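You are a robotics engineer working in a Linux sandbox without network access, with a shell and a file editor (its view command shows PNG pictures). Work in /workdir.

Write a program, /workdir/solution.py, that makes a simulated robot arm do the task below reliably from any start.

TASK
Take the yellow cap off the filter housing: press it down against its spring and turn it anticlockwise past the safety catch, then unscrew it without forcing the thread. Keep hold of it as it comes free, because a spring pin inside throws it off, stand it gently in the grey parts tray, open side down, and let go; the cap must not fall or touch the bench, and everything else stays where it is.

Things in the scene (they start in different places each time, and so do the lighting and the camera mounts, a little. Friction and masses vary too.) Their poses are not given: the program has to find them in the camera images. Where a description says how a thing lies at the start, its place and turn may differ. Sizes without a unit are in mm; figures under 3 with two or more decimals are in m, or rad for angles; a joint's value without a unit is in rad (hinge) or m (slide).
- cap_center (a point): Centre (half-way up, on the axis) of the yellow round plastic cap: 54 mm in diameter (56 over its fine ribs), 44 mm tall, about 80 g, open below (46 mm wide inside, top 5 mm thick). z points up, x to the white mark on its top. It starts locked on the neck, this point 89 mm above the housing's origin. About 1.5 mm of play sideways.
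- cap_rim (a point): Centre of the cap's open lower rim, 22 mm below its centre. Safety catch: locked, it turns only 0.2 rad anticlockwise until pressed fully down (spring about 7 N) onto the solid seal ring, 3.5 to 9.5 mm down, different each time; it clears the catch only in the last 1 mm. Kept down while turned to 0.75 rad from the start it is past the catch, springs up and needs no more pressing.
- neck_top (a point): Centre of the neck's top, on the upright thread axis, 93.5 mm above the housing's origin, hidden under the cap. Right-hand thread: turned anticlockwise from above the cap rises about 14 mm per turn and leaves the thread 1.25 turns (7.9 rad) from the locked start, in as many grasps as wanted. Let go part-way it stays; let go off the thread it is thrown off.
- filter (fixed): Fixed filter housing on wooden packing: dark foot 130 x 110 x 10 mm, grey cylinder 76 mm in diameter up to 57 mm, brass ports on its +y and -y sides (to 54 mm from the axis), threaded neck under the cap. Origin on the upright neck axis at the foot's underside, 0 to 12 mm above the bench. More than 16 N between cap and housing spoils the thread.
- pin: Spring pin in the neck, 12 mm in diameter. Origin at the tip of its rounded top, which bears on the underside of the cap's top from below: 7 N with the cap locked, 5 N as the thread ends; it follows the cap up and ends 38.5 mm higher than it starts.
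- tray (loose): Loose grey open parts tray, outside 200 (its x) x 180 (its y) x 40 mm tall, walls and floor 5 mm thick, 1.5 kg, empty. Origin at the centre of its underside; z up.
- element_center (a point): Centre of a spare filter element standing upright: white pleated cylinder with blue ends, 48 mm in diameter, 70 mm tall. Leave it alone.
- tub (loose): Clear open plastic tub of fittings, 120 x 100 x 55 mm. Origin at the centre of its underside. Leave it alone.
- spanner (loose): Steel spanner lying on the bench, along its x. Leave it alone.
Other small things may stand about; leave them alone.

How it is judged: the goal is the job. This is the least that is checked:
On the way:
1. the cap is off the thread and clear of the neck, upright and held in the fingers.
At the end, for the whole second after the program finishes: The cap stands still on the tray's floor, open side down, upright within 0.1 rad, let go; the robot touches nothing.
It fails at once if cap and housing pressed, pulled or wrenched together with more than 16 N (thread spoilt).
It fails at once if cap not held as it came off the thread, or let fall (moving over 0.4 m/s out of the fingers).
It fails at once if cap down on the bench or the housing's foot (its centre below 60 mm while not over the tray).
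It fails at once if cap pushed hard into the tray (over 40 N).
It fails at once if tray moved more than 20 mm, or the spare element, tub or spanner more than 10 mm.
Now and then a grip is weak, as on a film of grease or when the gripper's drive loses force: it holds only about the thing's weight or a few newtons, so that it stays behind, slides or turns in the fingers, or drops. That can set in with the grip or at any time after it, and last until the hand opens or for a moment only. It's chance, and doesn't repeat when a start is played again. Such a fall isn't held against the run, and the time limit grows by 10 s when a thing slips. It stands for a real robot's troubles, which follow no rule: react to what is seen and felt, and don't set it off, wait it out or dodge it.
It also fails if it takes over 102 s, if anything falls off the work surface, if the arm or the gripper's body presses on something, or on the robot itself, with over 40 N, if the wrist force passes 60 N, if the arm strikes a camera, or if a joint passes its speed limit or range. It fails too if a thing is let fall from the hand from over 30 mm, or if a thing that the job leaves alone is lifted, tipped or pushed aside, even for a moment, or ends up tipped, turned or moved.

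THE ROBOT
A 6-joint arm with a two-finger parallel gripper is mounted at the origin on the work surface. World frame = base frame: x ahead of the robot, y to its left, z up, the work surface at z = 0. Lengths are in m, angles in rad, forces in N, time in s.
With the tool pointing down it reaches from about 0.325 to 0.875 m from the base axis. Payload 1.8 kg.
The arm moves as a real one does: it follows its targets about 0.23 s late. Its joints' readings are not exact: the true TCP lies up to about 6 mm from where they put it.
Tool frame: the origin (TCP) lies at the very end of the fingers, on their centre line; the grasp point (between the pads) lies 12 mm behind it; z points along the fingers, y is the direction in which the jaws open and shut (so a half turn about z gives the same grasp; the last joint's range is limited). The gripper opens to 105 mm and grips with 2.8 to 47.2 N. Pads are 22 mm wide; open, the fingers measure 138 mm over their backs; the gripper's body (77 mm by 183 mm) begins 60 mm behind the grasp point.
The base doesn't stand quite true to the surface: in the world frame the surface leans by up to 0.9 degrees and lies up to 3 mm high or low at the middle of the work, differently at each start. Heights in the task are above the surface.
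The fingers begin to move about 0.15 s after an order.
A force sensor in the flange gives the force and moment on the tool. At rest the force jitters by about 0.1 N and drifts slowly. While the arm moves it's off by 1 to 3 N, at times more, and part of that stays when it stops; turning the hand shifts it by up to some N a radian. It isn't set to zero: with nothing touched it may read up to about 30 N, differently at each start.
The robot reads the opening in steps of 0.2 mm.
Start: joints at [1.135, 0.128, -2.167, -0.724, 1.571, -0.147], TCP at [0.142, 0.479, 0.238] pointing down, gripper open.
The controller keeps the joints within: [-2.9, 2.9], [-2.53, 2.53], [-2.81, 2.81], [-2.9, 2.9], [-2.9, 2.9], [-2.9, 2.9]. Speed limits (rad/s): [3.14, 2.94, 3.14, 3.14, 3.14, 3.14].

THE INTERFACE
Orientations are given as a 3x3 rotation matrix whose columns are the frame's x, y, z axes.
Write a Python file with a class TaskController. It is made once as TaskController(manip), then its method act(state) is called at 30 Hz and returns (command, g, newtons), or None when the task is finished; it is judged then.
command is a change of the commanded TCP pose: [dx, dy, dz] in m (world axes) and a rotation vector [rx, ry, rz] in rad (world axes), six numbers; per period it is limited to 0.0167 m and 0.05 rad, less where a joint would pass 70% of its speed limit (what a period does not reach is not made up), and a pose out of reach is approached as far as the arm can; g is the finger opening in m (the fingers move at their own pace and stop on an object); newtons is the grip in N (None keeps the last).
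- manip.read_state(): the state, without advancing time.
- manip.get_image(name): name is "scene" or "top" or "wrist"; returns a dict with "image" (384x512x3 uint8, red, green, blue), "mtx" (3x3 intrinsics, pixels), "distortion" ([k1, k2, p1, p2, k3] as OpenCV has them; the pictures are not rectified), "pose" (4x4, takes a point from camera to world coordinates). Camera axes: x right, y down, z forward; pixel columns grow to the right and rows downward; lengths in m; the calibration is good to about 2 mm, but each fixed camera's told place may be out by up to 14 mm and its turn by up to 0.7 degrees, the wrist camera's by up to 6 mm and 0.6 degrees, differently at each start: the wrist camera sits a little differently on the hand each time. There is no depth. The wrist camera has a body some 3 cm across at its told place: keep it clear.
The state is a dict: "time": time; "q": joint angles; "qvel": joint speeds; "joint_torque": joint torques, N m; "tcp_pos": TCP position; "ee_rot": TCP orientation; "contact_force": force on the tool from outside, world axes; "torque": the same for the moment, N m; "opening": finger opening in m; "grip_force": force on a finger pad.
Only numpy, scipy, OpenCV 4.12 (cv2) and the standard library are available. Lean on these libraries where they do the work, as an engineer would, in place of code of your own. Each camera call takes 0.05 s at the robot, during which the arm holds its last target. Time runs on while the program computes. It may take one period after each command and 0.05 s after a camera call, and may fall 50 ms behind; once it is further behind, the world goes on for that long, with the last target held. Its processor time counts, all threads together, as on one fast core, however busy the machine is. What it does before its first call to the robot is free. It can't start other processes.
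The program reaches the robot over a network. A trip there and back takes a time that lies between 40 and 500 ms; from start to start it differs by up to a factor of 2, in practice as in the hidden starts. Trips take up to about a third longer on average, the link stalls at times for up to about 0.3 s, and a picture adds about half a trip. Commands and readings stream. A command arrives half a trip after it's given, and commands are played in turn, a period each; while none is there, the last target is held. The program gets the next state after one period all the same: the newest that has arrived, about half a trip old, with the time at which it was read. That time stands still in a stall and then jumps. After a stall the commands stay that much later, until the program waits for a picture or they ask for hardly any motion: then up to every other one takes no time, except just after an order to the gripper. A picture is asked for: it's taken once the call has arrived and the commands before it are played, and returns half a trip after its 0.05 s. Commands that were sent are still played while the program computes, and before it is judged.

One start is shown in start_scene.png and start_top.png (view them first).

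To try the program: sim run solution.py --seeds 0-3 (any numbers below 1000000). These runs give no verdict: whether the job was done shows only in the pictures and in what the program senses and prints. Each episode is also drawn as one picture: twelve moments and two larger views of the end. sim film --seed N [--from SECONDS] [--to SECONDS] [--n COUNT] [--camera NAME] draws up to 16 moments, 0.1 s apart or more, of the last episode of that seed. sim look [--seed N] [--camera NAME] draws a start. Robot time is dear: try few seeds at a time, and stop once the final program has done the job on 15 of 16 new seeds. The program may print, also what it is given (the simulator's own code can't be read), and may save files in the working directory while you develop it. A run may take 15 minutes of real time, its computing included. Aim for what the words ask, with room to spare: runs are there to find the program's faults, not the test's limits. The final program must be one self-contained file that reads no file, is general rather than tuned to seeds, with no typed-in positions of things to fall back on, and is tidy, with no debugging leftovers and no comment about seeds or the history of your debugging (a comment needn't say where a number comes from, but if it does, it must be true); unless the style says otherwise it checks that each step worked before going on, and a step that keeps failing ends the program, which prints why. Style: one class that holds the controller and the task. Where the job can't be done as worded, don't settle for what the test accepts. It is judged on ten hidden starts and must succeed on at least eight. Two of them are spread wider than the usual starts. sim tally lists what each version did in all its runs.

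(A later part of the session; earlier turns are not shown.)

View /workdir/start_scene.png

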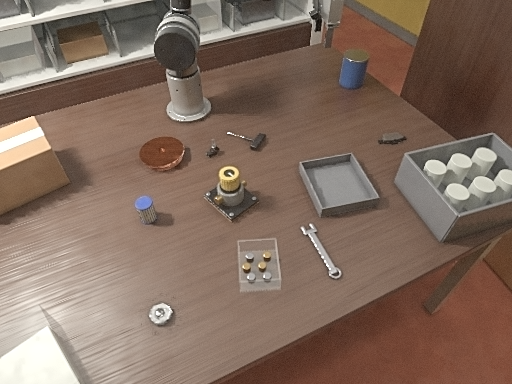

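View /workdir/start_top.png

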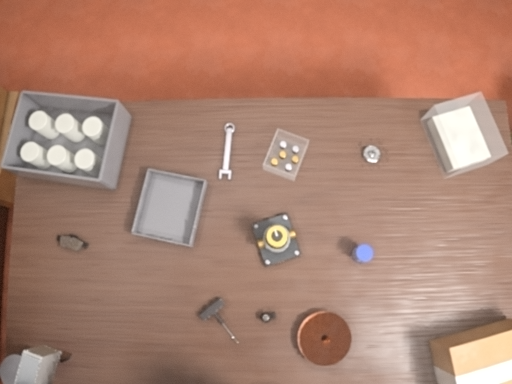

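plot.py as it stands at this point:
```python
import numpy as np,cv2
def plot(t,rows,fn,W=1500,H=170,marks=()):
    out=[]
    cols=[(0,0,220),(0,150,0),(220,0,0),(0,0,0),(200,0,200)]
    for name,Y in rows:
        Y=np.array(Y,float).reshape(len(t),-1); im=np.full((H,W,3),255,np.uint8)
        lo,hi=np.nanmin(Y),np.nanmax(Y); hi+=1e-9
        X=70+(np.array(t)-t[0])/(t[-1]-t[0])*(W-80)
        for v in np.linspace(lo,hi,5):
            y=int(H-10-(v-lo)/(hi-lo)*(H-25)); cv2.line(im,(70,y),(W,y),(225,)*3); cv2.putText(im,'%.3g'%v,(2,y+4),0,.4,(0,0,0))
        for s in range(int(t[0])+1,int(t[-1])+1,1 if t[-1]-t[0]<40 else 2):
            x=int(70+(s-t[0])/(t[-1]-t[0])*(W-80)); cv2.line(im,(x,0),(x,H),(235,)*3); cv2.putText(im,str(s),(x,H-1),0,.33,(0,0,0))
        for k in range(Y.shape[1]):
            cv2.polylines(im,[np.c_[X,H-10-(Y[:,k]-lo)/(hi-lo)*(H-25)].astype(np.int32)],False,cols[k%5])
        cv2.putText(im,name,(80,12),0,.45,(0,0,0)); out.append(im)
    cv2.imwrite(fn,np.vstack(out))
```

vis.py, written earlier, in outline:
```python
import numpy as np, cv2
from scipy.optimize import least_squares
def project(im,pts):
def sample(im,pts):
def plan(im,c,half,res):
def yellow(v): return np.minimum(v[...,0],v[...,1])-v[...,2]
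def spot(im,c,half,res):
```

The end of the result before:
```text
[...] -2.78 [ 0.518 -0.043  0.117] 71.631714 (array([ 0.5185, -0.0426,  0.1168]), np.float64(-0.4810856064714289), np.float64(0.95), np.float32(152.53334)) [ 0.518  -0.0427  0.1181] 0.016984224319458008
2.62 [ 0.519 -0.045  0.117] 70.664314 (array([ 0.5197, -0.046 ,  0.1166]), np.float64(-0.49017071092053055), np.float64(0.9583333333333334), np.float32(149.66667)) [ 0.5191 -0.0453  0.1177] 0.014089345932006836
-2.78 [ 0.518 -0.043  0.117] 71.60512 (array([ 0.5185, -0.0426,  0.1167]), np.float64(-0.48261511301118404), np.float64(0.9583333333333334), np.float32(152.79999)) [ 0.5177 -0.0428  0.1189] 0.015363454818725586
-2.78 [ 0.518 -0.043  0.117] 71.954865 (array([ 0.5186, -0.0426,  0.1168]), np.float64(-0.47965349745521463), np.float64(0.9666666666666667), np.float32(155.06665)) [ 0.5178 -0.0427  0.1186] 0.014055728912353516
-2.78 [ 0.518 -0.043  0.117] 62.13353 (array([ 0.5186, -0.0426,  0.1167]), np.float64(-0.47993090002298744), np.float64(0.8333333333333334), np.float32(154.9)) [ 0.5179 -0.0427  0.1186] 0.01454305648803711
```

```bash
cd /workdir; cat > head.py <<'E'
import pickle, os
from scipy.spatial.transform import Rotation as Rot
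def down(h): return np.array([[np.cos(h),np.sin(h),0],[np.sin(h),-np.cos(h),0],[0,0,-1.]])
class TaskController:
    def __init__(s,m):
        s.m=m; s.g=s.run(); s.log=[]; s.ims=[]; s.op=.105; s.N=20; s.tag=''; np.set_printoptions(precision=4,suppress=True)
    def act(s,st):
        s.st=st
        try: c=next(s.g)
        except StopIteration:
            pickle.dump((s.log,s.ims),open('data/p2.pkl','wb')); return None
        s.log.append(dict(st,p=s.p.copy(),h=s.h,tag=s.tag)); return c
    def step(s,p,h):
        R=down(h); c=np.r_[p-s.p,Rot.from_matrix(R@s.R.T).as_rotvec()]
        s.p=np.array(p);s.h=h;s.R=R
        yield c,s.op,s.N
    def move(s,p,h,T,lin=False):
        p0,h0=s.p.copy(),s.h; n=int(T*30)
        for i in range(1,n+1):
            u=i/n if lin else (1-np.cos(np.pi*i/n))/2
            yield from s.step(p0+(np.array(p)-p0)*u,h0+(h-h0)*u)
    def wait(s,T): yield from s.move(s.p,s.h,T)
    def pic(s,n='wrist'):
        im=s.m.get_image(n); im['p']=s.p.copy(); im['h']=s.h; im['name']=n; im['st']=s.m.read_state(); s.ims.append(im); return im
    def F(s,n=6): return np.mean([l['contact_force'] for l in s.log[-n:]],0)
    def align(s):
        s.p=s.st['tcp_pos'].copy(); s.R=s.st['ee_rot']; s.h=np.arctan2(s.R[1,0],s.R[0,0])
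        im=s.pic('top'); s.pic('scene')
        cap,_=spot(im,np.array([.55,0,.117]),.4,.002)
        a=s.a=np.arctan2(cap[1],cap[0])-.13
        yield from s.move(cap+[0,0,.1],a+2.7,2.5)
        yield from s.move(cap+[0,0,.04],a+2.7,.8)
        yield from s.wait(.5); im=s.pic()
        cap=fit(im,spot(im,cap,.08,.001)[0])[0]
        yield from s.move(cap+[0,0,-.024],s.h,1.3)
        A=[];b=[]
        for h in (2.7,.9,-.9,-2.7):
            if h<2.7: yield from s.move(s.p,a+h,2)
            yield from s.wait(.4); im=s.pic(); r=fit(im,spot(im,cap,.05,.001)[0]); print(r)
            A.append([1,np.exp(1j*s.h)]); b.append(r[0][0]+1j*r[0][1])
        x,res=np.linalg.lstsq(np.array(A),np.array(b))[:2]; print(x,res**.5)
        s.c=np.array([x[0].real,x[0].imag,s.p[2]])
        yield from s.move(s.c,s.h,.7); yield from s.wait(1.2); print(s.st['tcp_pos']-s.c)
E
cat vis.py head.py - > probe2.py <<'E'
    def run(s):
        yield from s.align()
        s.tag='work'
        yield from s.wait(.5); F0=s.F(15)
        s.op=.04; s.N=20
        yield from s.wait(2); s.pic()
        for i in range(900):
            yield from s.step(s.p-[0,0,.001/30],s.h)
            if (s.F(3)-F0)[2]>10.5 or s.c[2]-s.p[2]>.014: break
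        yield from s.wait(1.5); s.pic()
        yield from s.move(s.p,s.h+.9,3); yield from s.wait(1); s.pic()
        for i in range(900):
            yield from s.step(s.p+[0,0,.001/30],s.h)
            if (s.F(3)-F0)[2]<1 or s.p[2]-s.c[2]>.004: break
        yield from s.wait(1.5); s.pic()
        yield from s.move(s.p+[0,0,.014/6.283*4],s.h+4,8,True); yield from s.wait(1); s.pic()
        s.op=.105
        yield from s.wait(1.5); s.pic()
E
cat > show.py <<'E'
import pickle,numpy as np,cv2,sys
from plot import plot
L,I=pickle.load(open(sys.argv[1],'rb'))
L=[l for l in L if l['tag']=='work']
g=lambda k:np.array([l[k] for l in L])
F=g('contact_force');R=g('ee_rot');M=np.einsum('nij,ni->nj',R,g('torque'));F=F-F[:10].mean(0);M-=M[:10].mean(0)
Mw=np.einsum('nij,nj->ni',R,M)
plot(g('time'),[('q6',g('q')[:,5]),('Fxy',F[:,:2]),('Fz',F[:,2]),('Mworld',Mw),('z',(np.c_[g('tcp_pos')[:,2],g('p')[:,2]]-L[0]['p'][2])*1e3),('xy',(g('tcp_pos')-g('p')[0])[:,:2]*1e3),('op',np.clip(g('opening'),.05,.06)*1e3),('grip',g('grip_force'))],'pl.png',H=160)
ims=[i['image'][...,::-1] for i in I[-9:]]
cv2.imwrite('m.png',np.vstack([np.hstack(ims[i*3:i*3+3]) for i in range(3)]))
E
sim run probe2.py --seeds 2; python3 show.py data/p2.pkl
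```

View /workdir/pl.png

View /workdir/m.png

```text
seed 2: ran (58.16 s, 0.06 s of it while the program computed)
  peaks (forces smoothed over 0.04 s; joint_speed as a share of its limit): {'wrist_N': 25.13, 'joint_speed': 0.55}
  printed:
    (array([ 0.5197, -0.0462,  0.1183]), np.float64(-0.49300337444074366), np.float64(0.9583333333333334), np.float32(131.9))
    (array([ 0.5148, -0.0482,  0.1189]), np.float64(-0.5009154060910527), np.float64(0.9666666666666667), np.float32(131.59999))
    (array([ 0.5137, -0.043 ,  0.1188]), np.float64(-0.4809052216500426), np.float64(0.9666666666666667), np.float32(145.56668))
    (array([ 0.5193, -0.0431,  0.118 ]), np.float64(-0.4792367661508802), np.float64(0.9666666666666667), np.float32(158.66667))
    [ 0.5164-0.0452j -0.0032-0.0014j] [0.0002]
    [0.0003 0.0006 0.0009]
seed 2 drawn, picture: /workdir/pics/film_4_2.png
1 run
```

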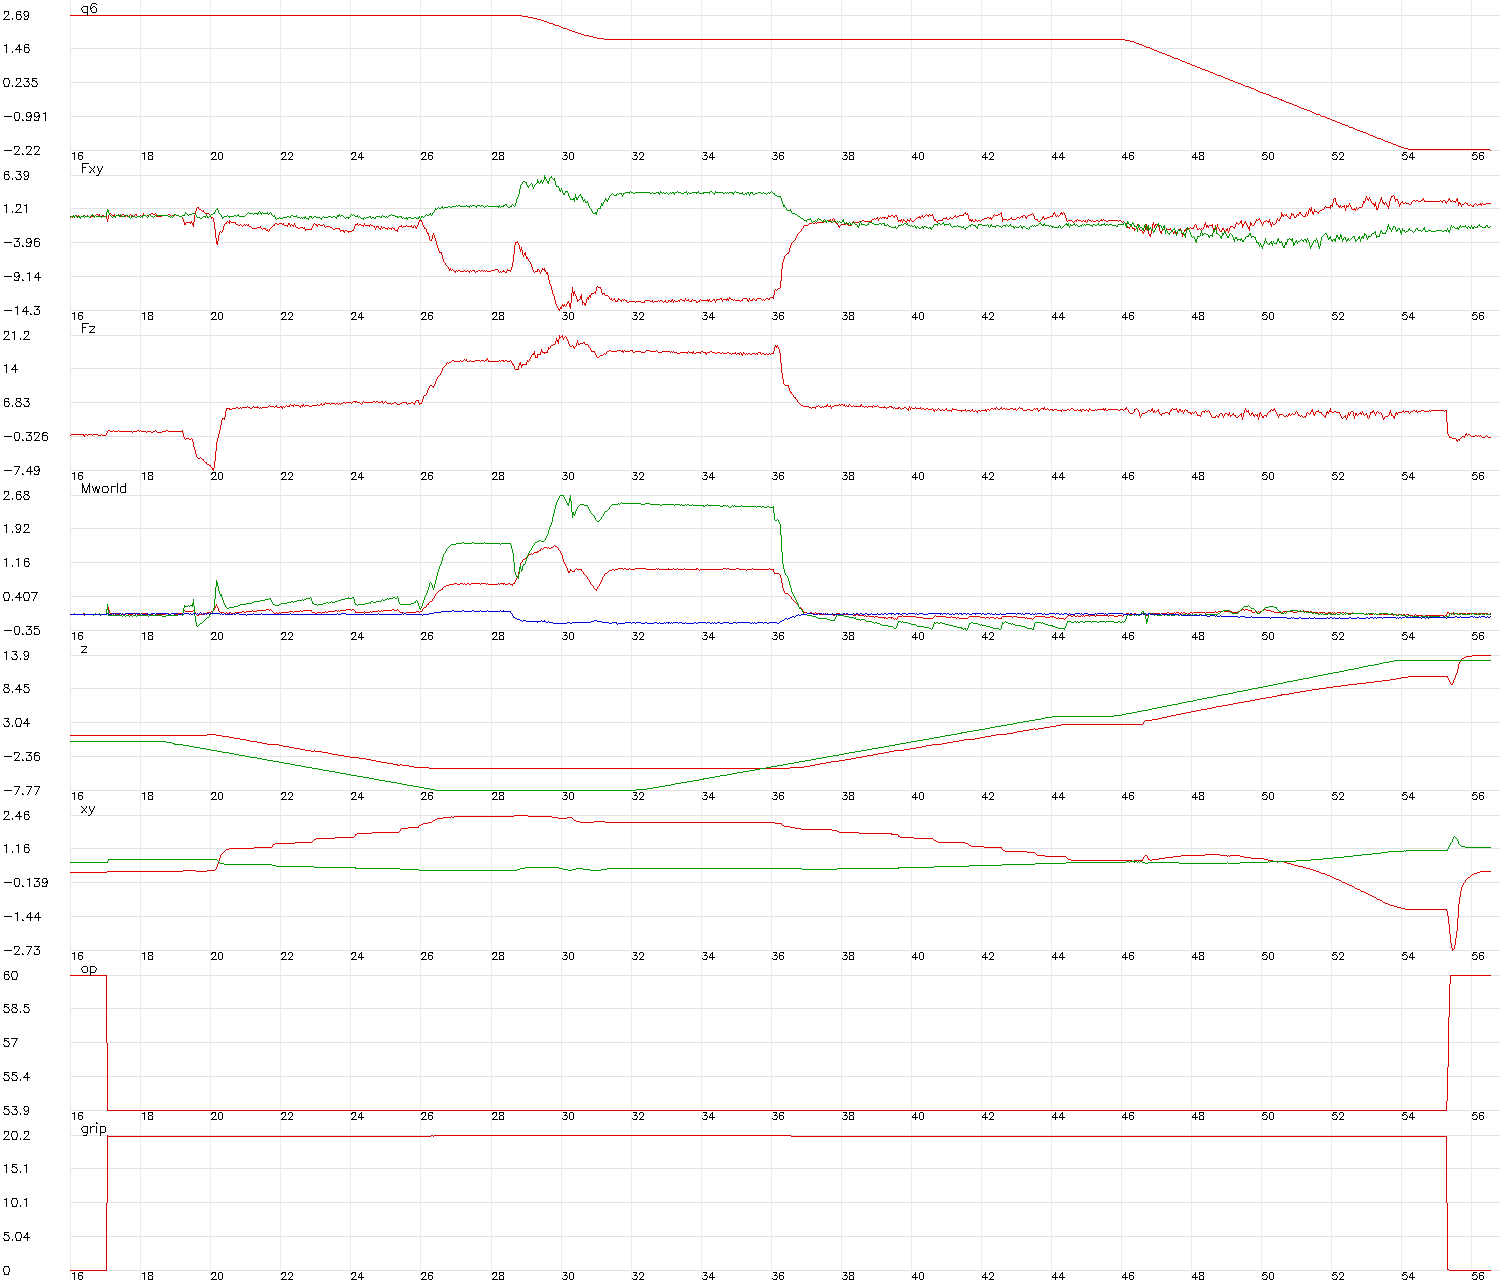

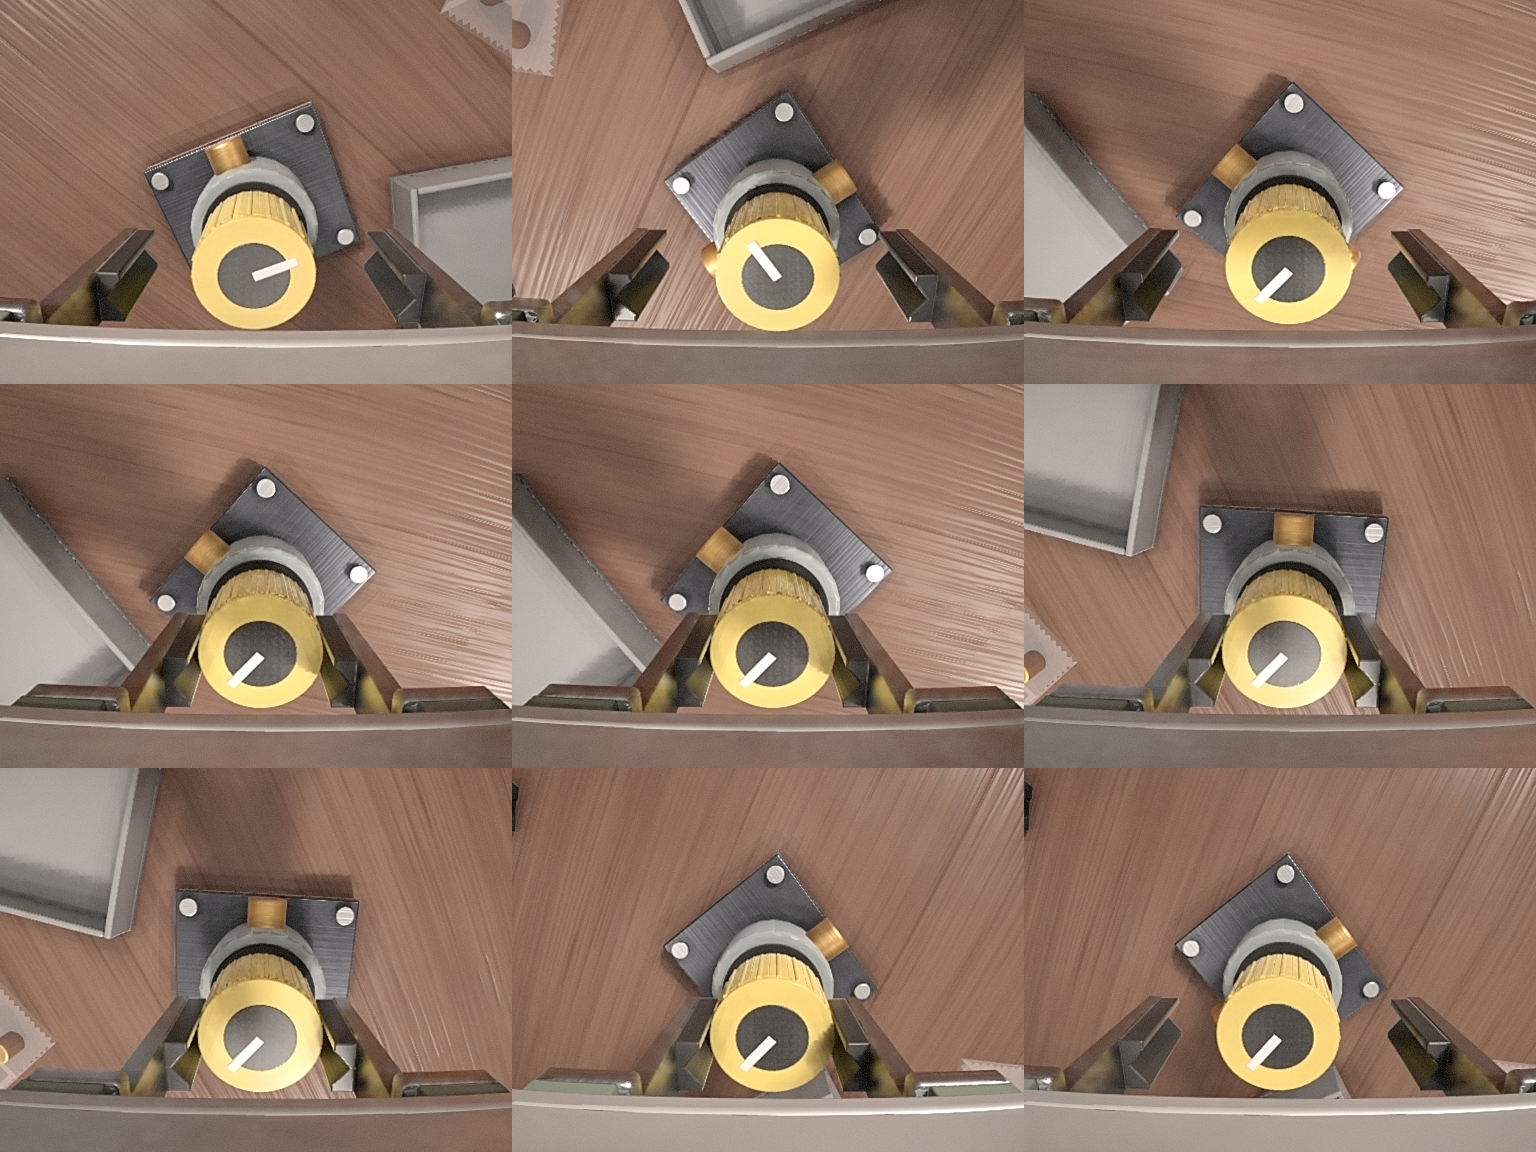

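```bash
cd /workdir; cat > kin.py <<'E'
import pickle,numpy as np
from scipy.optimize import least_squares
from scipy.spatial.transform import Rotation as Rot
L=pickle.load(open('data/p1.pkl','rb'))[0]+pickle.load(open('data/p2.pkl','rb'))[0]
L=L[:140]+L[140::10]
q=np.array([l['q'] for l in L]);P=np.array([l['tcp_pos'] for l in L]);R=np.array([l['ee_rot'] for l in L])
np.set_printoptions(precision=5,suppress=True)
print(q[::20])
for sg in (1,-1):
  for s4 in (1,-1):
    print(sg,s4,np.std(q[:,1]+sg*q[:,2]+s4*q[:,3]),np.mean(q[:,1]+sg*q[:,2]+s4*q[:,3]))
E
python3 kin.py
python3 -c "
import pickle,numpy as np,cv2
from plot import plot
L,I=pickle.load(open('data/p2.pkl','rb'))
L=[l for l in L if l['time']>13]
g=lambda k:np.array([l[k] for l in L])
q=g('q');dq=(q-q[0])*1e3;T=g('joint_torque')
plot(g('time'),sum([[('q%d'%(i+1),dq[:,i]),('tau%d'%(i+1),T[:,i])] for i in range(5)],[]),'pl.png',H=130)
"
```

View /workdir/pl.png

```text
[[ 1.1353   0.12882 -2.16789 -0.72374  1.5708  -0.1467 ]
 [ 1.07743  0.08628 -2.22134 -0.73817  1.57082 -0.1529 ]
 [ 0.63717 -0.09302 -2.42287 -0.76396  1.57081 -0.27276]
 [ 0.04636  0.00067 -2.37221 -0.80488  1.57079 -0.44228]
 [-0.2046   0.20509 -2.15409 -0.79482  1.57079 -0.44376]
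 [-0.21931  0.3243  -2.17317 -0.93204  1.57081 -0.4391 ]
 [-0.21977  0.37028 -2.20015 -1.00204  1.57156 -0.43883]
 [-0.21977  0.37057 -2.20033 -1.0023   1.57156 -0.1744 ]
 [-0.21977  0.37059 -2.19671 -0.99394  1.57029  2.10345]
 [-0.21977  0.37059 -2.19671 -0.99394  1.57179 -2.83829]
 [-0.21977  0.36902 -2.19671 -0.99395  1.57178  2.37872]
 [-0.2199   0.39661 -2.20576 -1.02965  1.56987  2.5618 ]
 [ 0.47972 -0.09757 -2.43269 -0.76827  1.57081 -1.34992]
 [-0.22943  0.55112 -2.25266 -1.23454  1.57237 -0.91449]
 [-0.22721  0.54615 -2.26031 -1.23358  1.57011  2.68506]
 [-0.22721  0.55746 -2.26087 -1.25067  1.57058  2.68505]
 [-0.22714  0.56801 -2.26107 -1.26392  1.57106  2.2717 ]
 [-0.2272   0.56667 -2.2619  -1.26292  1.57067  1.78994]
 [-0.22722  0.54595 -2.26182 -1.24062  1.57058  1.78992]
 [-0.22721  0.52987 -2.26199 -1.22596  1.57059 -0.29396]]
1 1 0.13324513281500608 -2.9089441760416013
1 -1 0.3949264736480821 -0.8544175664441735
-1 1 0.0034420195259907763 1.5690302698300527
-1 -1 0.37425248965008945 3.623556879427481
```

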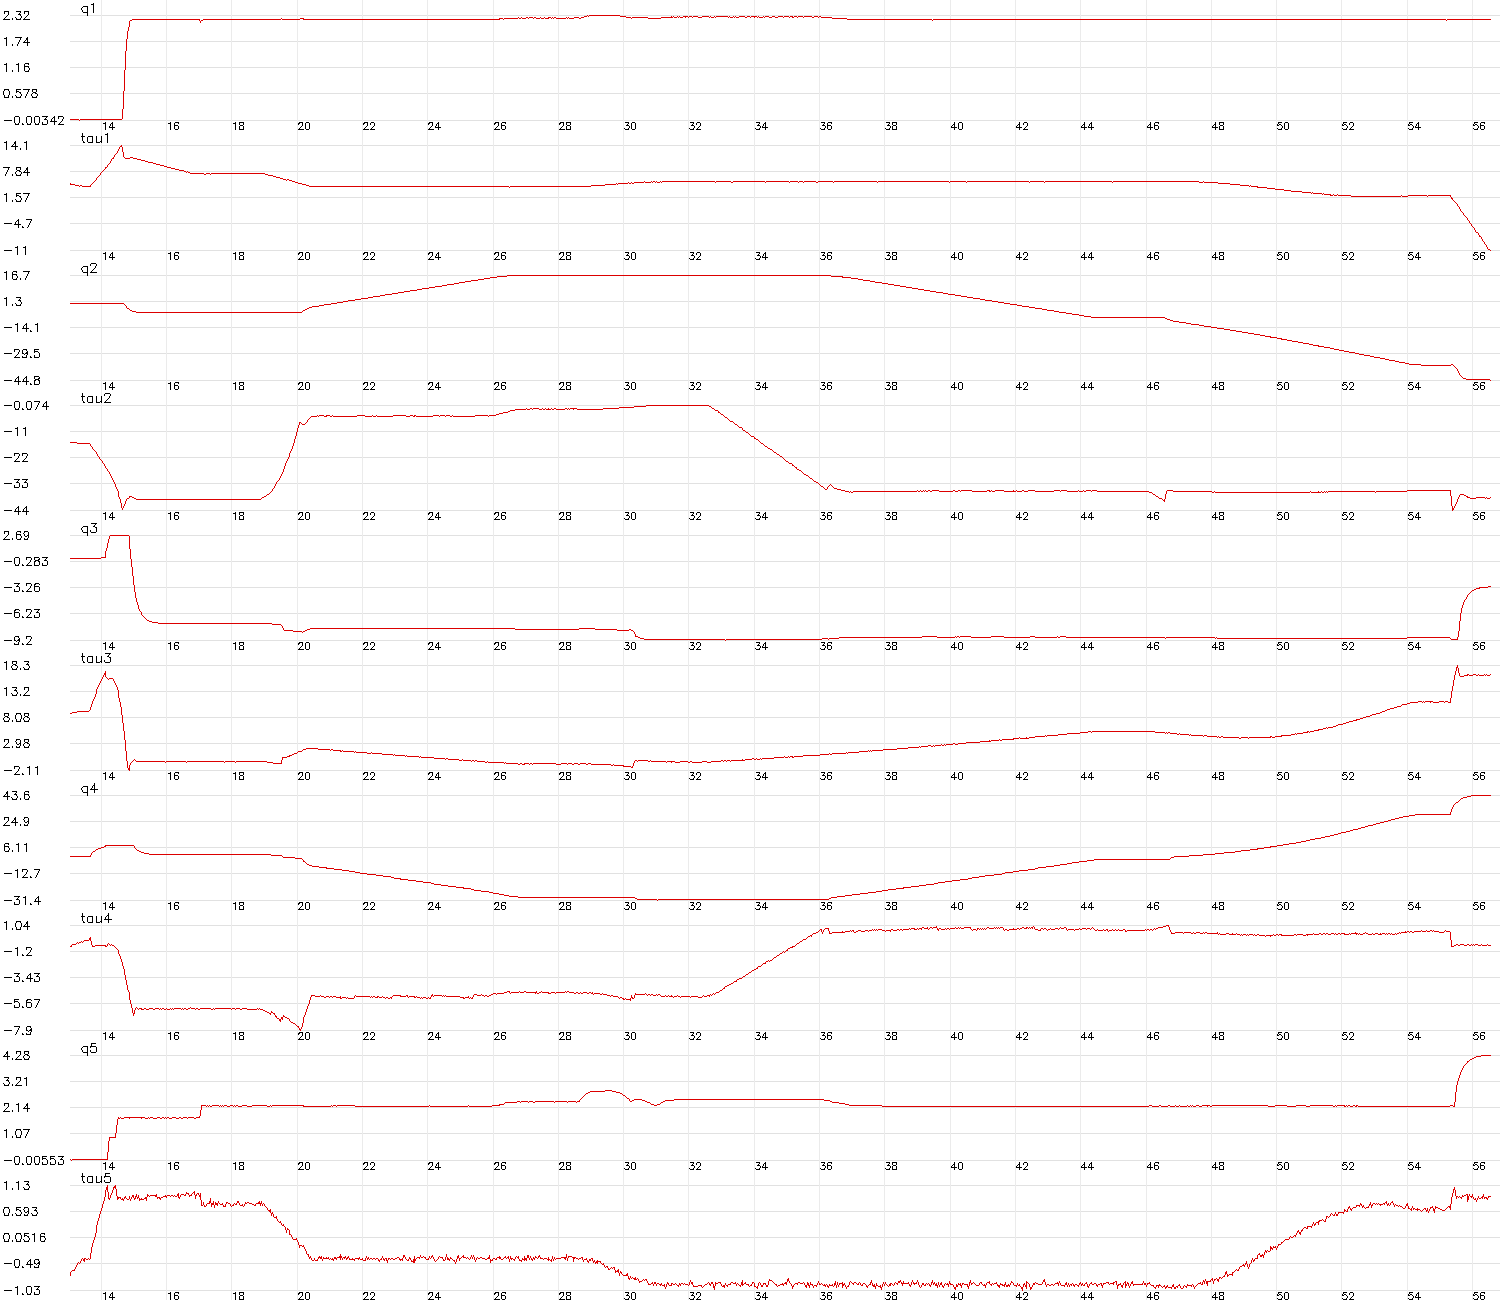

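```bash
cd /workdir; cat > kin.py <<'E'
import pickle,numpy as np
from scipy.optimize import least_squares
from vis import *
np.set_printoptions(precision=5,suppress=True)
L2,I=pickle.load(open('data/p2.pkl','rb'))
L=pickle.load(open('data/p1.pkl','rb'))[0]+L2
q=np.array([l['q'] for l in L]);P=np.array([l['tcp_pos'] for l in L]);R=np.array([l['ee_rot'] for l in L])
r=P[:,0]*np.cos(q[:,0])+P[:,1]*np.sin(q[:,0]); t=-P[:,0]*np.sin(q[:,0])+P[:,1]*np.cos(q[:,0])
w=P[:,2]+1j*r
A=np.c_[np.ones(len(q)),np.exp(1j*q[:,1]),np.exp(1j*(q[:,1]-q[:,2])),np.exp(1j*(q[:,1]-q[:,2]+q[:,3]))]
x,res=np.linalg.lstsq(A,w)[:2];print(x,np.abs(A@x-w).max(),np.polyfit(q[:,4]-np.pi/2,t,1))
for qq in (q[-400],q[300]):
  J=1j*x[1:]*np.exp(1j*np.array([qq[1],qq[1]-qq[2],qq[1]-qq[2]+qq[3]]))
  J=np.array([J.sum(),-J[1:].sum(),J[2]]);J=np.array([J.imag,J.real,[1,-1,1]]);print(J,np.linalg.inv(J))
  d=np.linalg.solve(J[:2][:,[0,2]],[0,1]);print(d,d.sum())
for im in I[3:]:
  c,a,f,k=fit(im,spot(im,np.array([.516,-.045,.12]),.05,.001)[0]); s=im['st']; print(round(s['time'],1),c,round(a,3),round(f,2),(c-s['tcp_pos'])@s['ee_rot'],round(a-im['h'],3))
E
python3 kin.py
```

```text
[0.27699+0.00002j 0.39367-0.j      0.32117-0.j      0.20373+0.21618j] 5.314089950653004e-07 [0.21618 0.0731 ]
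[[-0.18311  0.51913 -0.21546]
 [-0.51419  0.30908 -0.2045 ]
 [ 1.      -1.       1.     ]] [[ 1.07343 -3.11685 -0.4061 ]
 [ 3.17876  0.332    0.75279]
 [ 2.10532  3.44885  2.15889]]
[-2.93775  2.49672] -0.4410288233600417
[[-0.11941  0.48635 -0.2167 ]
 [-0.52022  0.37765 -0.20318]
 [ 1.      -1.       1.     ]] [[ 1.70272 -2.63159 -0.1657 ]
 [ 3.09415  0.94955  0.86344]
 [ 1.39143  3.58114  2.02913]]
[-2.44937  1.34963] -1.099732663932841
6.3 [ 0.51975 -0.04619  0.11827] -0.493 0.96 [ 0.00002 -0.00045 -0.02436] -2.98
8.9 [ 0.5148  -0.04819  0.1189 ] -0.501 0.97 [-0.00524 -0.0015  -0.02542] -1.189
11.5 [ 0.51366 -0.04302  0.11878] -0.481 0.97 [-0.00575  0.00362 -0.02554] 0.632
14.1 [ 0.51928 -0.0431   0.11801] -0.479 0.97 [-0.00184  0.00297 -0.02615] 2.433
18.7 [ 0.51913 -0.04263  0.11813] -0.48 0.97 [-0.00275  0.00126 -0.02462] 2.432
28.1 [ 0.5212  -0.04298  0.11284] -0.483 0.97 [-0.00292  0.00125 -0.02457] 2.43
32.4 [ 0.5182  -0.04224  0.11402] 0.415 0.97 [-0.0022   0.00128 -0.02577] 2.428
45.9 [ 0.51693 -0.0419   0.12083] 0.416 0.97 [-0.00234  0.00125 -0.02554] 2.428
55.1 [ 0.51749 -0.04618  0.12774] -1.878 0.96 [-0.00277  0.00124 -0.02475] -3.866
56.8 [ 0.51646 -0.04741  0.12945] -1.841 0.95 [-0.00296 -0.00158 -0.02302] -3.828
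```

```bash
cd /workdir; python3 - <<'E'
s=open('head.py').read()
s=s.replace("s.R=s.st['ee_rot']; s.h=np.arctan2(s.R[1,0],s.R[0,0])","R=s.st['ee_rot']; s.h=np.arctan2(R[1,0],R[0,0]); s.R=down(s.h); s.pitch=0; s.n=np.array([0,1.,0])")
s=s.replace("R=down(h); c=","R=Rot.from_rotvec(s.n*s.pitch).as_matrix()@down(h); c=")
s=s.replace("cap+[0,0,-.024]","cap+[0,0,-.004]")
s=s.replace("s.c=np.array([x[0].real,x[0].imag,s.p[2]])","s.c=np.array([x[0].real,x[0].imag,s.p[2]-.02])-off")
s=s.replace("            A.append","            if h==2.7: off=im['st']['tcp_pos']-s.p; print('off',off)\n            A.append")
s=s.replace("s.h,.7); yield from s.wait(1.2); print(s.st['tcp_pos']-s.c)","s.h,1.2); yield from s.wait(.6); print(s.st['tcp_pos']-s.c-off)")
s+='''    def up(s,dz,dh=0):
        q=s.st['q']; w=1j*np.array([.39367,.32117,.20373+.21618j])*np.exp(1j*np.array([q[1],q[1]-q[2],q[1]-q[2]+q[3]]))
        d=np.linalg.solve([[w.sum().imag,w[2].imag],[w.sum().real,w[2].real]],[0,dz])
        s.n=np.array([-np.sin(q[0]),np.cos(q[0]),0]); s.pitch+=d.sum()
        yield from s.step(s.p+[0,0,dz],s.h+dh)
'''
open('head.py','w').write(s)
E
cat vis.py head.py - > probe3.py <<'E'
    def run(s):
        yield from s.align()
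        s.tag='work'
        yield from s.wait(.35); F0=s.F(10); z0=s.st['tcp_pos'][2]
        s.op=.04; s.N=10
        yield from s.wait(1); s.pic()
        yield from s.move(s.p,s.h+.3,3,True); yield from s.move(s.p,s.h-.3,1,True); s.pic()
        for i in range(900):
            yield from s.up(-.0007/30)
            if (s.F(3)-F0)[2]>9 or s.c[2]-s.p[2]>.014: break
        for i in range(3): yield from s.up(.0005)
        yield from s.wait(1); s.pic()
        yield from s.move(s.p,s.h+.9,2); yield from s.wait(.5); s.pic()
        while s.st['tcp_pos'][2]<z0-.002: yield from s.up(.003/30)
        for i in range(150): yield from s.up(.002228*.8/30,.8/30)
        yield from s.wait(1); s.pic()
        z1=s.p[2]
        for i in range(900):
            yield from s.up(-.002/30)
            if (s.F(3)-F0)[2]>9 or z1-s.p[2]>.016: break
        yield from s.wait(1); s.pic()
        for i in range(120):
            s.N=10-7.2*i/119; yield from s.wait(.034)
        yield from s.wait(1); s.pic()
        s.op=.105
        yield from s.wait(1); s.pic()
E
sim run probe3.py --seeds 3; python3 show.py data/p2.pkl
```

View /workdir/pl.png

```text
seed 3: ran (55.63 s)
  peaks (forces smoothed over 0.04 s; joint_speed as a share of its limit): {'wrist_N': 12.89, 'joint_speed': 0.54}
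  printed:
    (array([0.5196, 0.0257, 0.1201]), np.float64(0.08802686104919602), np.float64(0.9583333333333334), np.float32(154.36667))
    off [0.0003 0.0005 0.0012]
    (array([0.5219, 0.0249, 0.1198]), np.float64(0.09149263598119424), np.float64(0.9666666666666667), np.float32(150.06665))
    (array([0.5207, 0.023 , 0.1198]), np.float64(0.13569244823292453), np.float64(0.9583333333333334), np.float32(97.566666))
    (array([0.5189, 0.0245, 0.1203]), np.float64(0.10853943471621709), np.float64(0.9416666666666667), np.float32(128.79999))
    [0.5205+0.0244j 0.0014-0.0006j] [0.0001]
    [-0.0001  0.0012 -0.0001]
seed 3 drawn, picture: /workdir/pics/film_5_3.png
1 run
```

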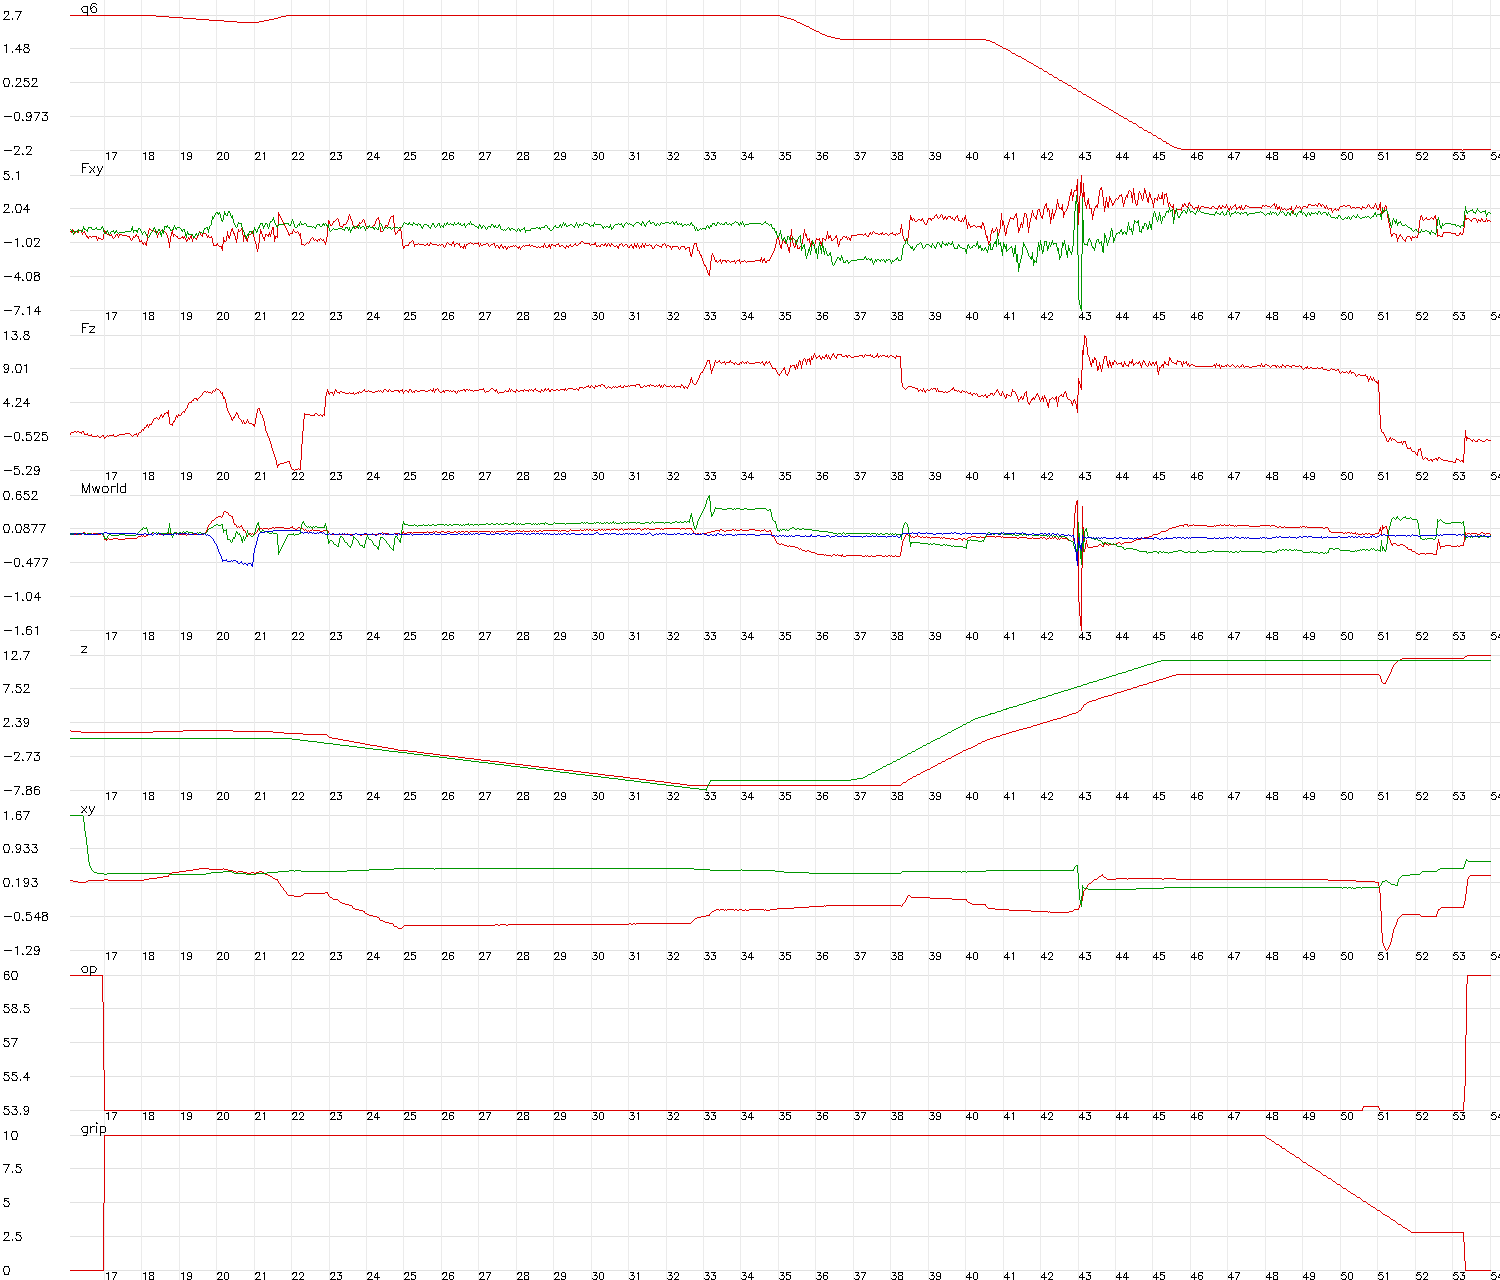

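```bash
cd /workdir; cat > a.py <<'E'
import pickle,numpy as np
from vis import *
from plot import plot
np.set_printoptions(precision=4,suppress=True)
L,I=pickle.load(open('data/p2.pkl','rb'))
for im in I[6:]:
  c,a,f,k=fit(im,spot(im,np.array([.52,.024,.12]),.05,.001)[0]); s=im['st']; print(round(s['time'],1),c,round(a,3),round(f,2),(c-s['tcp_pos'])@s['ee_rot'],round(a-im['h'],3))
W=[l for l in L if l['tag']=='work'];z0=W[10]['tcp_pos'][2];q0=W[10]['q'][5];F0=np.mean([l['contact_force'] for l in W[:10]],0)
for l in W[::1]:
  if 42.5<l['time']<43.5 or (int(l['time']*30)%10==0 and (40<l['time']<47 or l['time']<21)): th=q0-l['q'][5];print('%.2f %.3f gap %.2f'%(l['time'],th,th*2.228-(l['tcp_pos'][2]-z0)*1e3),(l['contact_force']-F0).round(1),l['torque'].round(2))
L=[l for l in L if 5<l['time']<16]
g=lambda k:np.array([l[k] for l in L])
F=g('contact_force');R=g('ee_rot');M=g('torque')
plot(g('time'),[('q6',g('q')[:,5]),('F',F[:,:2]),('Fz',F[:,2]),('Mtool',np.einsum('nij,ni->nj',R,M)),('err',np.clip(g('tcp_pos')-g('p'),-.002,.002)*1e3)],'pl.png')
E
python3 a.py
```

View /workdir/pl.png

View /workdir/m.png

```text
14.3 [0.5189 0.0245 0.1203] 0.109 0.94 [ 0.0013 -0.0008 -0.0046] 2.905
17.6 [0.5189 0.0245 0.1207] 0.109 0.93 [ 0.0014  0.0007 -0.0261] 2.905
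21.9 [0.5185 0.0245 0.1207] 0.109 0.95 [ 0.0014  0.0007 -0.0263] 2.905
34.5 [0.5183 0.0246 0.1127] 0.043 0.95 [ 0.0014  0.0007 -0.0263] 2.838
37.2 [0.5188 0.0232 0.1129] 0.923 0.93 [ 0.0014  0.0007 -0.0263] 2.818
46.5 [0.5204 0.0253 0.1295] -1.378 0.95 [ 0.0011  0.0007 -0.0261] -3.483
47.8 [0.5204 0.0253 0.1295] -1.378 0.94 [ 0.0011  0.0007 -0.0261] -3.482
53.0 [0.5201 0.0252 0.1308] -1.339 0.97 [ 0.0005  0.0007 -0.025 ] -3.444
54.3 [0.5201 0.0251 0.1306] -1.333 0.97 [ 0.0006  0.0001 -0.0244] -3.437
16.35 -0.000 gap -0.01 [ 0.1  0.1 -0. ] [-0.04  0.02  0.02]
16.68 0.000 gap 0.03 [-0.4  0.1 -0.6] [-0.03  0.   -0.  ]
17.02 0.000 gap 0.02 [ 0.  -0.2 -0.8] [-0.12 -0.06  0.04]
17.35 0.000 gap 0.03 [-0.3 -0.1 -0.4] [-0.1  -0.01  0.02]
17.68 0.000 gap 0.03 [-0.5 -0.  -0.2] [-0.1  -0.02  0.02]
18.02 0.007 gap 0.04 [-1.1 -0.3  0.5] [-0.06  0.09  0.01]
18.35 0.036 gap 0.07 [-0.1  0.3  1.9] [-0.03  0.02  0.01]
18.68 0.069 gap 0.10 [-0.5  0.5  2.7] [-0.02  0.02  0.01]
19.02 0.102 gap 0.08 [-0.7  0.3  2.5] [-0.04  0.02  0.02]
19.35 0.135 gap 0.11 [-0.9 -0.3  4.6] [-0.03  0.02  0.  ]
19.68 0.169 gap 0.15 [-0.2  0.3  5.8] [-0.01  0.02  0.01]
20.02 0.201 gap 0.23 [-1.1  1.7  6.1] [ 0.25  0.16 -0.21]
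20.35 0.234 gap 0.35 [-0.6  1.7  2.7] [ 0.28 -0.09 -0.45]
20.68 0.268 gap 0.46 [0.3 0.1 1.2] [ 0.07 -0.15 -0.48]
40.02 0.895 gap 4.67 [ 0.9 -2.   5.8] [-0.12 -0.26  0.02]
40.35 0.895 gap 3.78 [ 0.4 -1.6  5. ] [-0.08 -0.14  0.02]
40.67 0.961 gap 3.14 [-0.4 -1.6  5.6] [-0.06 -0.01  0.01]
41.02 1.204 gap 3.06 [ 0.9 -1.1  5.5] [-0.08 -0.03  0.03]
41.35 1.454 gap 3.06 [ 1.6 -2.7  5.4] [-0.08 -0.05  0.03]
41.68 1.697 gap 3.09 [-0.2 -2.2  4.2] [-0.08 -0.05  0.01]
42.01 1.955 gap 3.11 [ 1.5 -0.8  4.3] [-0.06 -0.06  0.02]
42.35 2.228 gap 3.12 [ 1.2 -1.2  4.7] [-0.07 -0.05  0.01]
42.52 2.361 gap 3.13 [ 2.  -2.5  5. ] [-0.07 -0.07 -0.01]
42.55 2.388 gap 3.13 [ 2.  -2.1  5.4] [-0.04 -0.07  0.01]
42.58 2.415 gap 3.14 [ 2.4 -1.   5.1] [-0.06 -0.06  0.01]
42.62 2.441 gap 3.14 [ 1.2 -1.3  5.2] [-0.06 -0.06  0.01]
42.65 2.468 gap 3.14 [ 1.7 -0.8  5.6] [-0.05 -0.07 -0.01]
42.67 2.488 gap 3.14 [ 1.8 -1.5  5.8] [-0.06 -0.08 -0.01]
42.72 2.521 gap 3.14 [ 2.  -2.4  4.8] [-0.08 -0.1  -0.01]
42.75 2.548 gap 3.13 [ 2.5 -1.3  4.6] [-0.09 -0.11 -0.01]
42.78 2.575 gap 3.12 [ 2.9 -1.7  4.7] [-0.09 -0.13 -0.01]
42.82 2.601 gap 3.12 [ 3.8 -2.1  4.4] [-0.1  -0.14 -0.03]
42.85 2.628 gap 3.11 [ 2.8 -1.7  3.9] [-0.11 -0.15 -0.01]
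42.88 2.655 gap 3.09 [ 3.3 -1.1  4.4] [-0.08 -0.17 -0.02]
42.92 2.681 gap 3.08 [3.7 1.3 4.7] [ 0.32 -0.26 -0.08]
42.95 2.707 gap 3.08 [3.7 3.2 3.9] [ 0.56 -0.29 -0.34]
42.98 2.733 gap 3.10 [4.7 1.7 2.8] [ 0.58 -0.52 -0.52]
43.02 2.761 gap 3.05 [ 0.6 -6.   7.6] [-0.97  0.17 -0.05]
43.05 2.787 gap 2.94 [ 2.6 -6.4  7. ] [-1.25 -0.16 -0.15]
43.08 2.814 gap 2.80 [ 5.1 -7.1  6.1] [-1.58 -0.53 -0.26]
43.12 2.841 gap 2.68 [ 1.9  3.  11.6] [ 0.49  0.06 -0.01]
43.15 2.868 gap 2.48 [ 4.4 -0.9 11.1] [-0.18 -0.31 -0.04]
43.18 2.894 gap 2.33 [ 2.9 -1.2 13.8] [-0.27  0.01 -0.05]
43.22 2.921 gap 2.20 [ 2.  -1.2 13.2] [-0.08  0.07 -0.07]
43.25 2.948 gap 2.11 [ 2.6 -1.3 11.1] [-0.19 -0.05 -0.05]
43.28 2.974 gap 2.07 [ 2.9 -0.8 10.8] [-0.2  -0.06 -0.04]
43.32 3.001 gap 2.06 [ 2.  -0.7 10.4] [-0.2  -0.07 -0.04]
43.35 3.028 gap 2.06 [ 2.1 -1.1  9.3] [-0.2  -0.09 -0.05]
43.38 3.054 gap 2.06 [ 1.1 -1.5 10.3] [-0.2  -0.09 -0.07]
43.42 3.081 gap 2.06 [ 1.7 -1.5 10. ] [-0.19 -0.08 -0.06]
43.45 3.108 gap 2.06 [ 2.  -1.8 10.6] [-0.19 -0.09 -0.06]
43.48 3.134 gap 2.05 [ 2.3 -0.9 10.1] [-0.18 -0.09 -0.05]
43.68 3.294 gap 2.06 [ 2.7 -1.9 10. ] [-0.17 -0.19 -0.06]
44.02 3.561 gap 2.06 [ 3.  -0.2  9.9] [-0.13 -0.18 -0.06]
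44.35 3.828 gap 2.07 [3.6 0.8 9.3] [-0.12 -0.22 -0.05]
44.68 4.094 gap 2.07 [ 3.1 -0.1  9.2] [-0.06 -0.27 -0.05]
45.02 4.361 gap 2.06 [2.2 1.4 9.9] [ 0.   -0.27 -0.07]
45.35 4.628 gap 2.08 [3.4 1.8 9.6] [ 0.07 -0.29 -0.05]
45.67 4.847 gap 2.08 [ 2.   1.3 10. ] [ 0.13 -0.25 -0.05]
46.01 4.892 gap 2.09 [2.3 1.7 9.5] [ 0.14 -0.27 -0.06]
46.67 4.895 gap 2.09 [2.1 1.7 9.2] [ 0.13 -0.26 -0.07]
```

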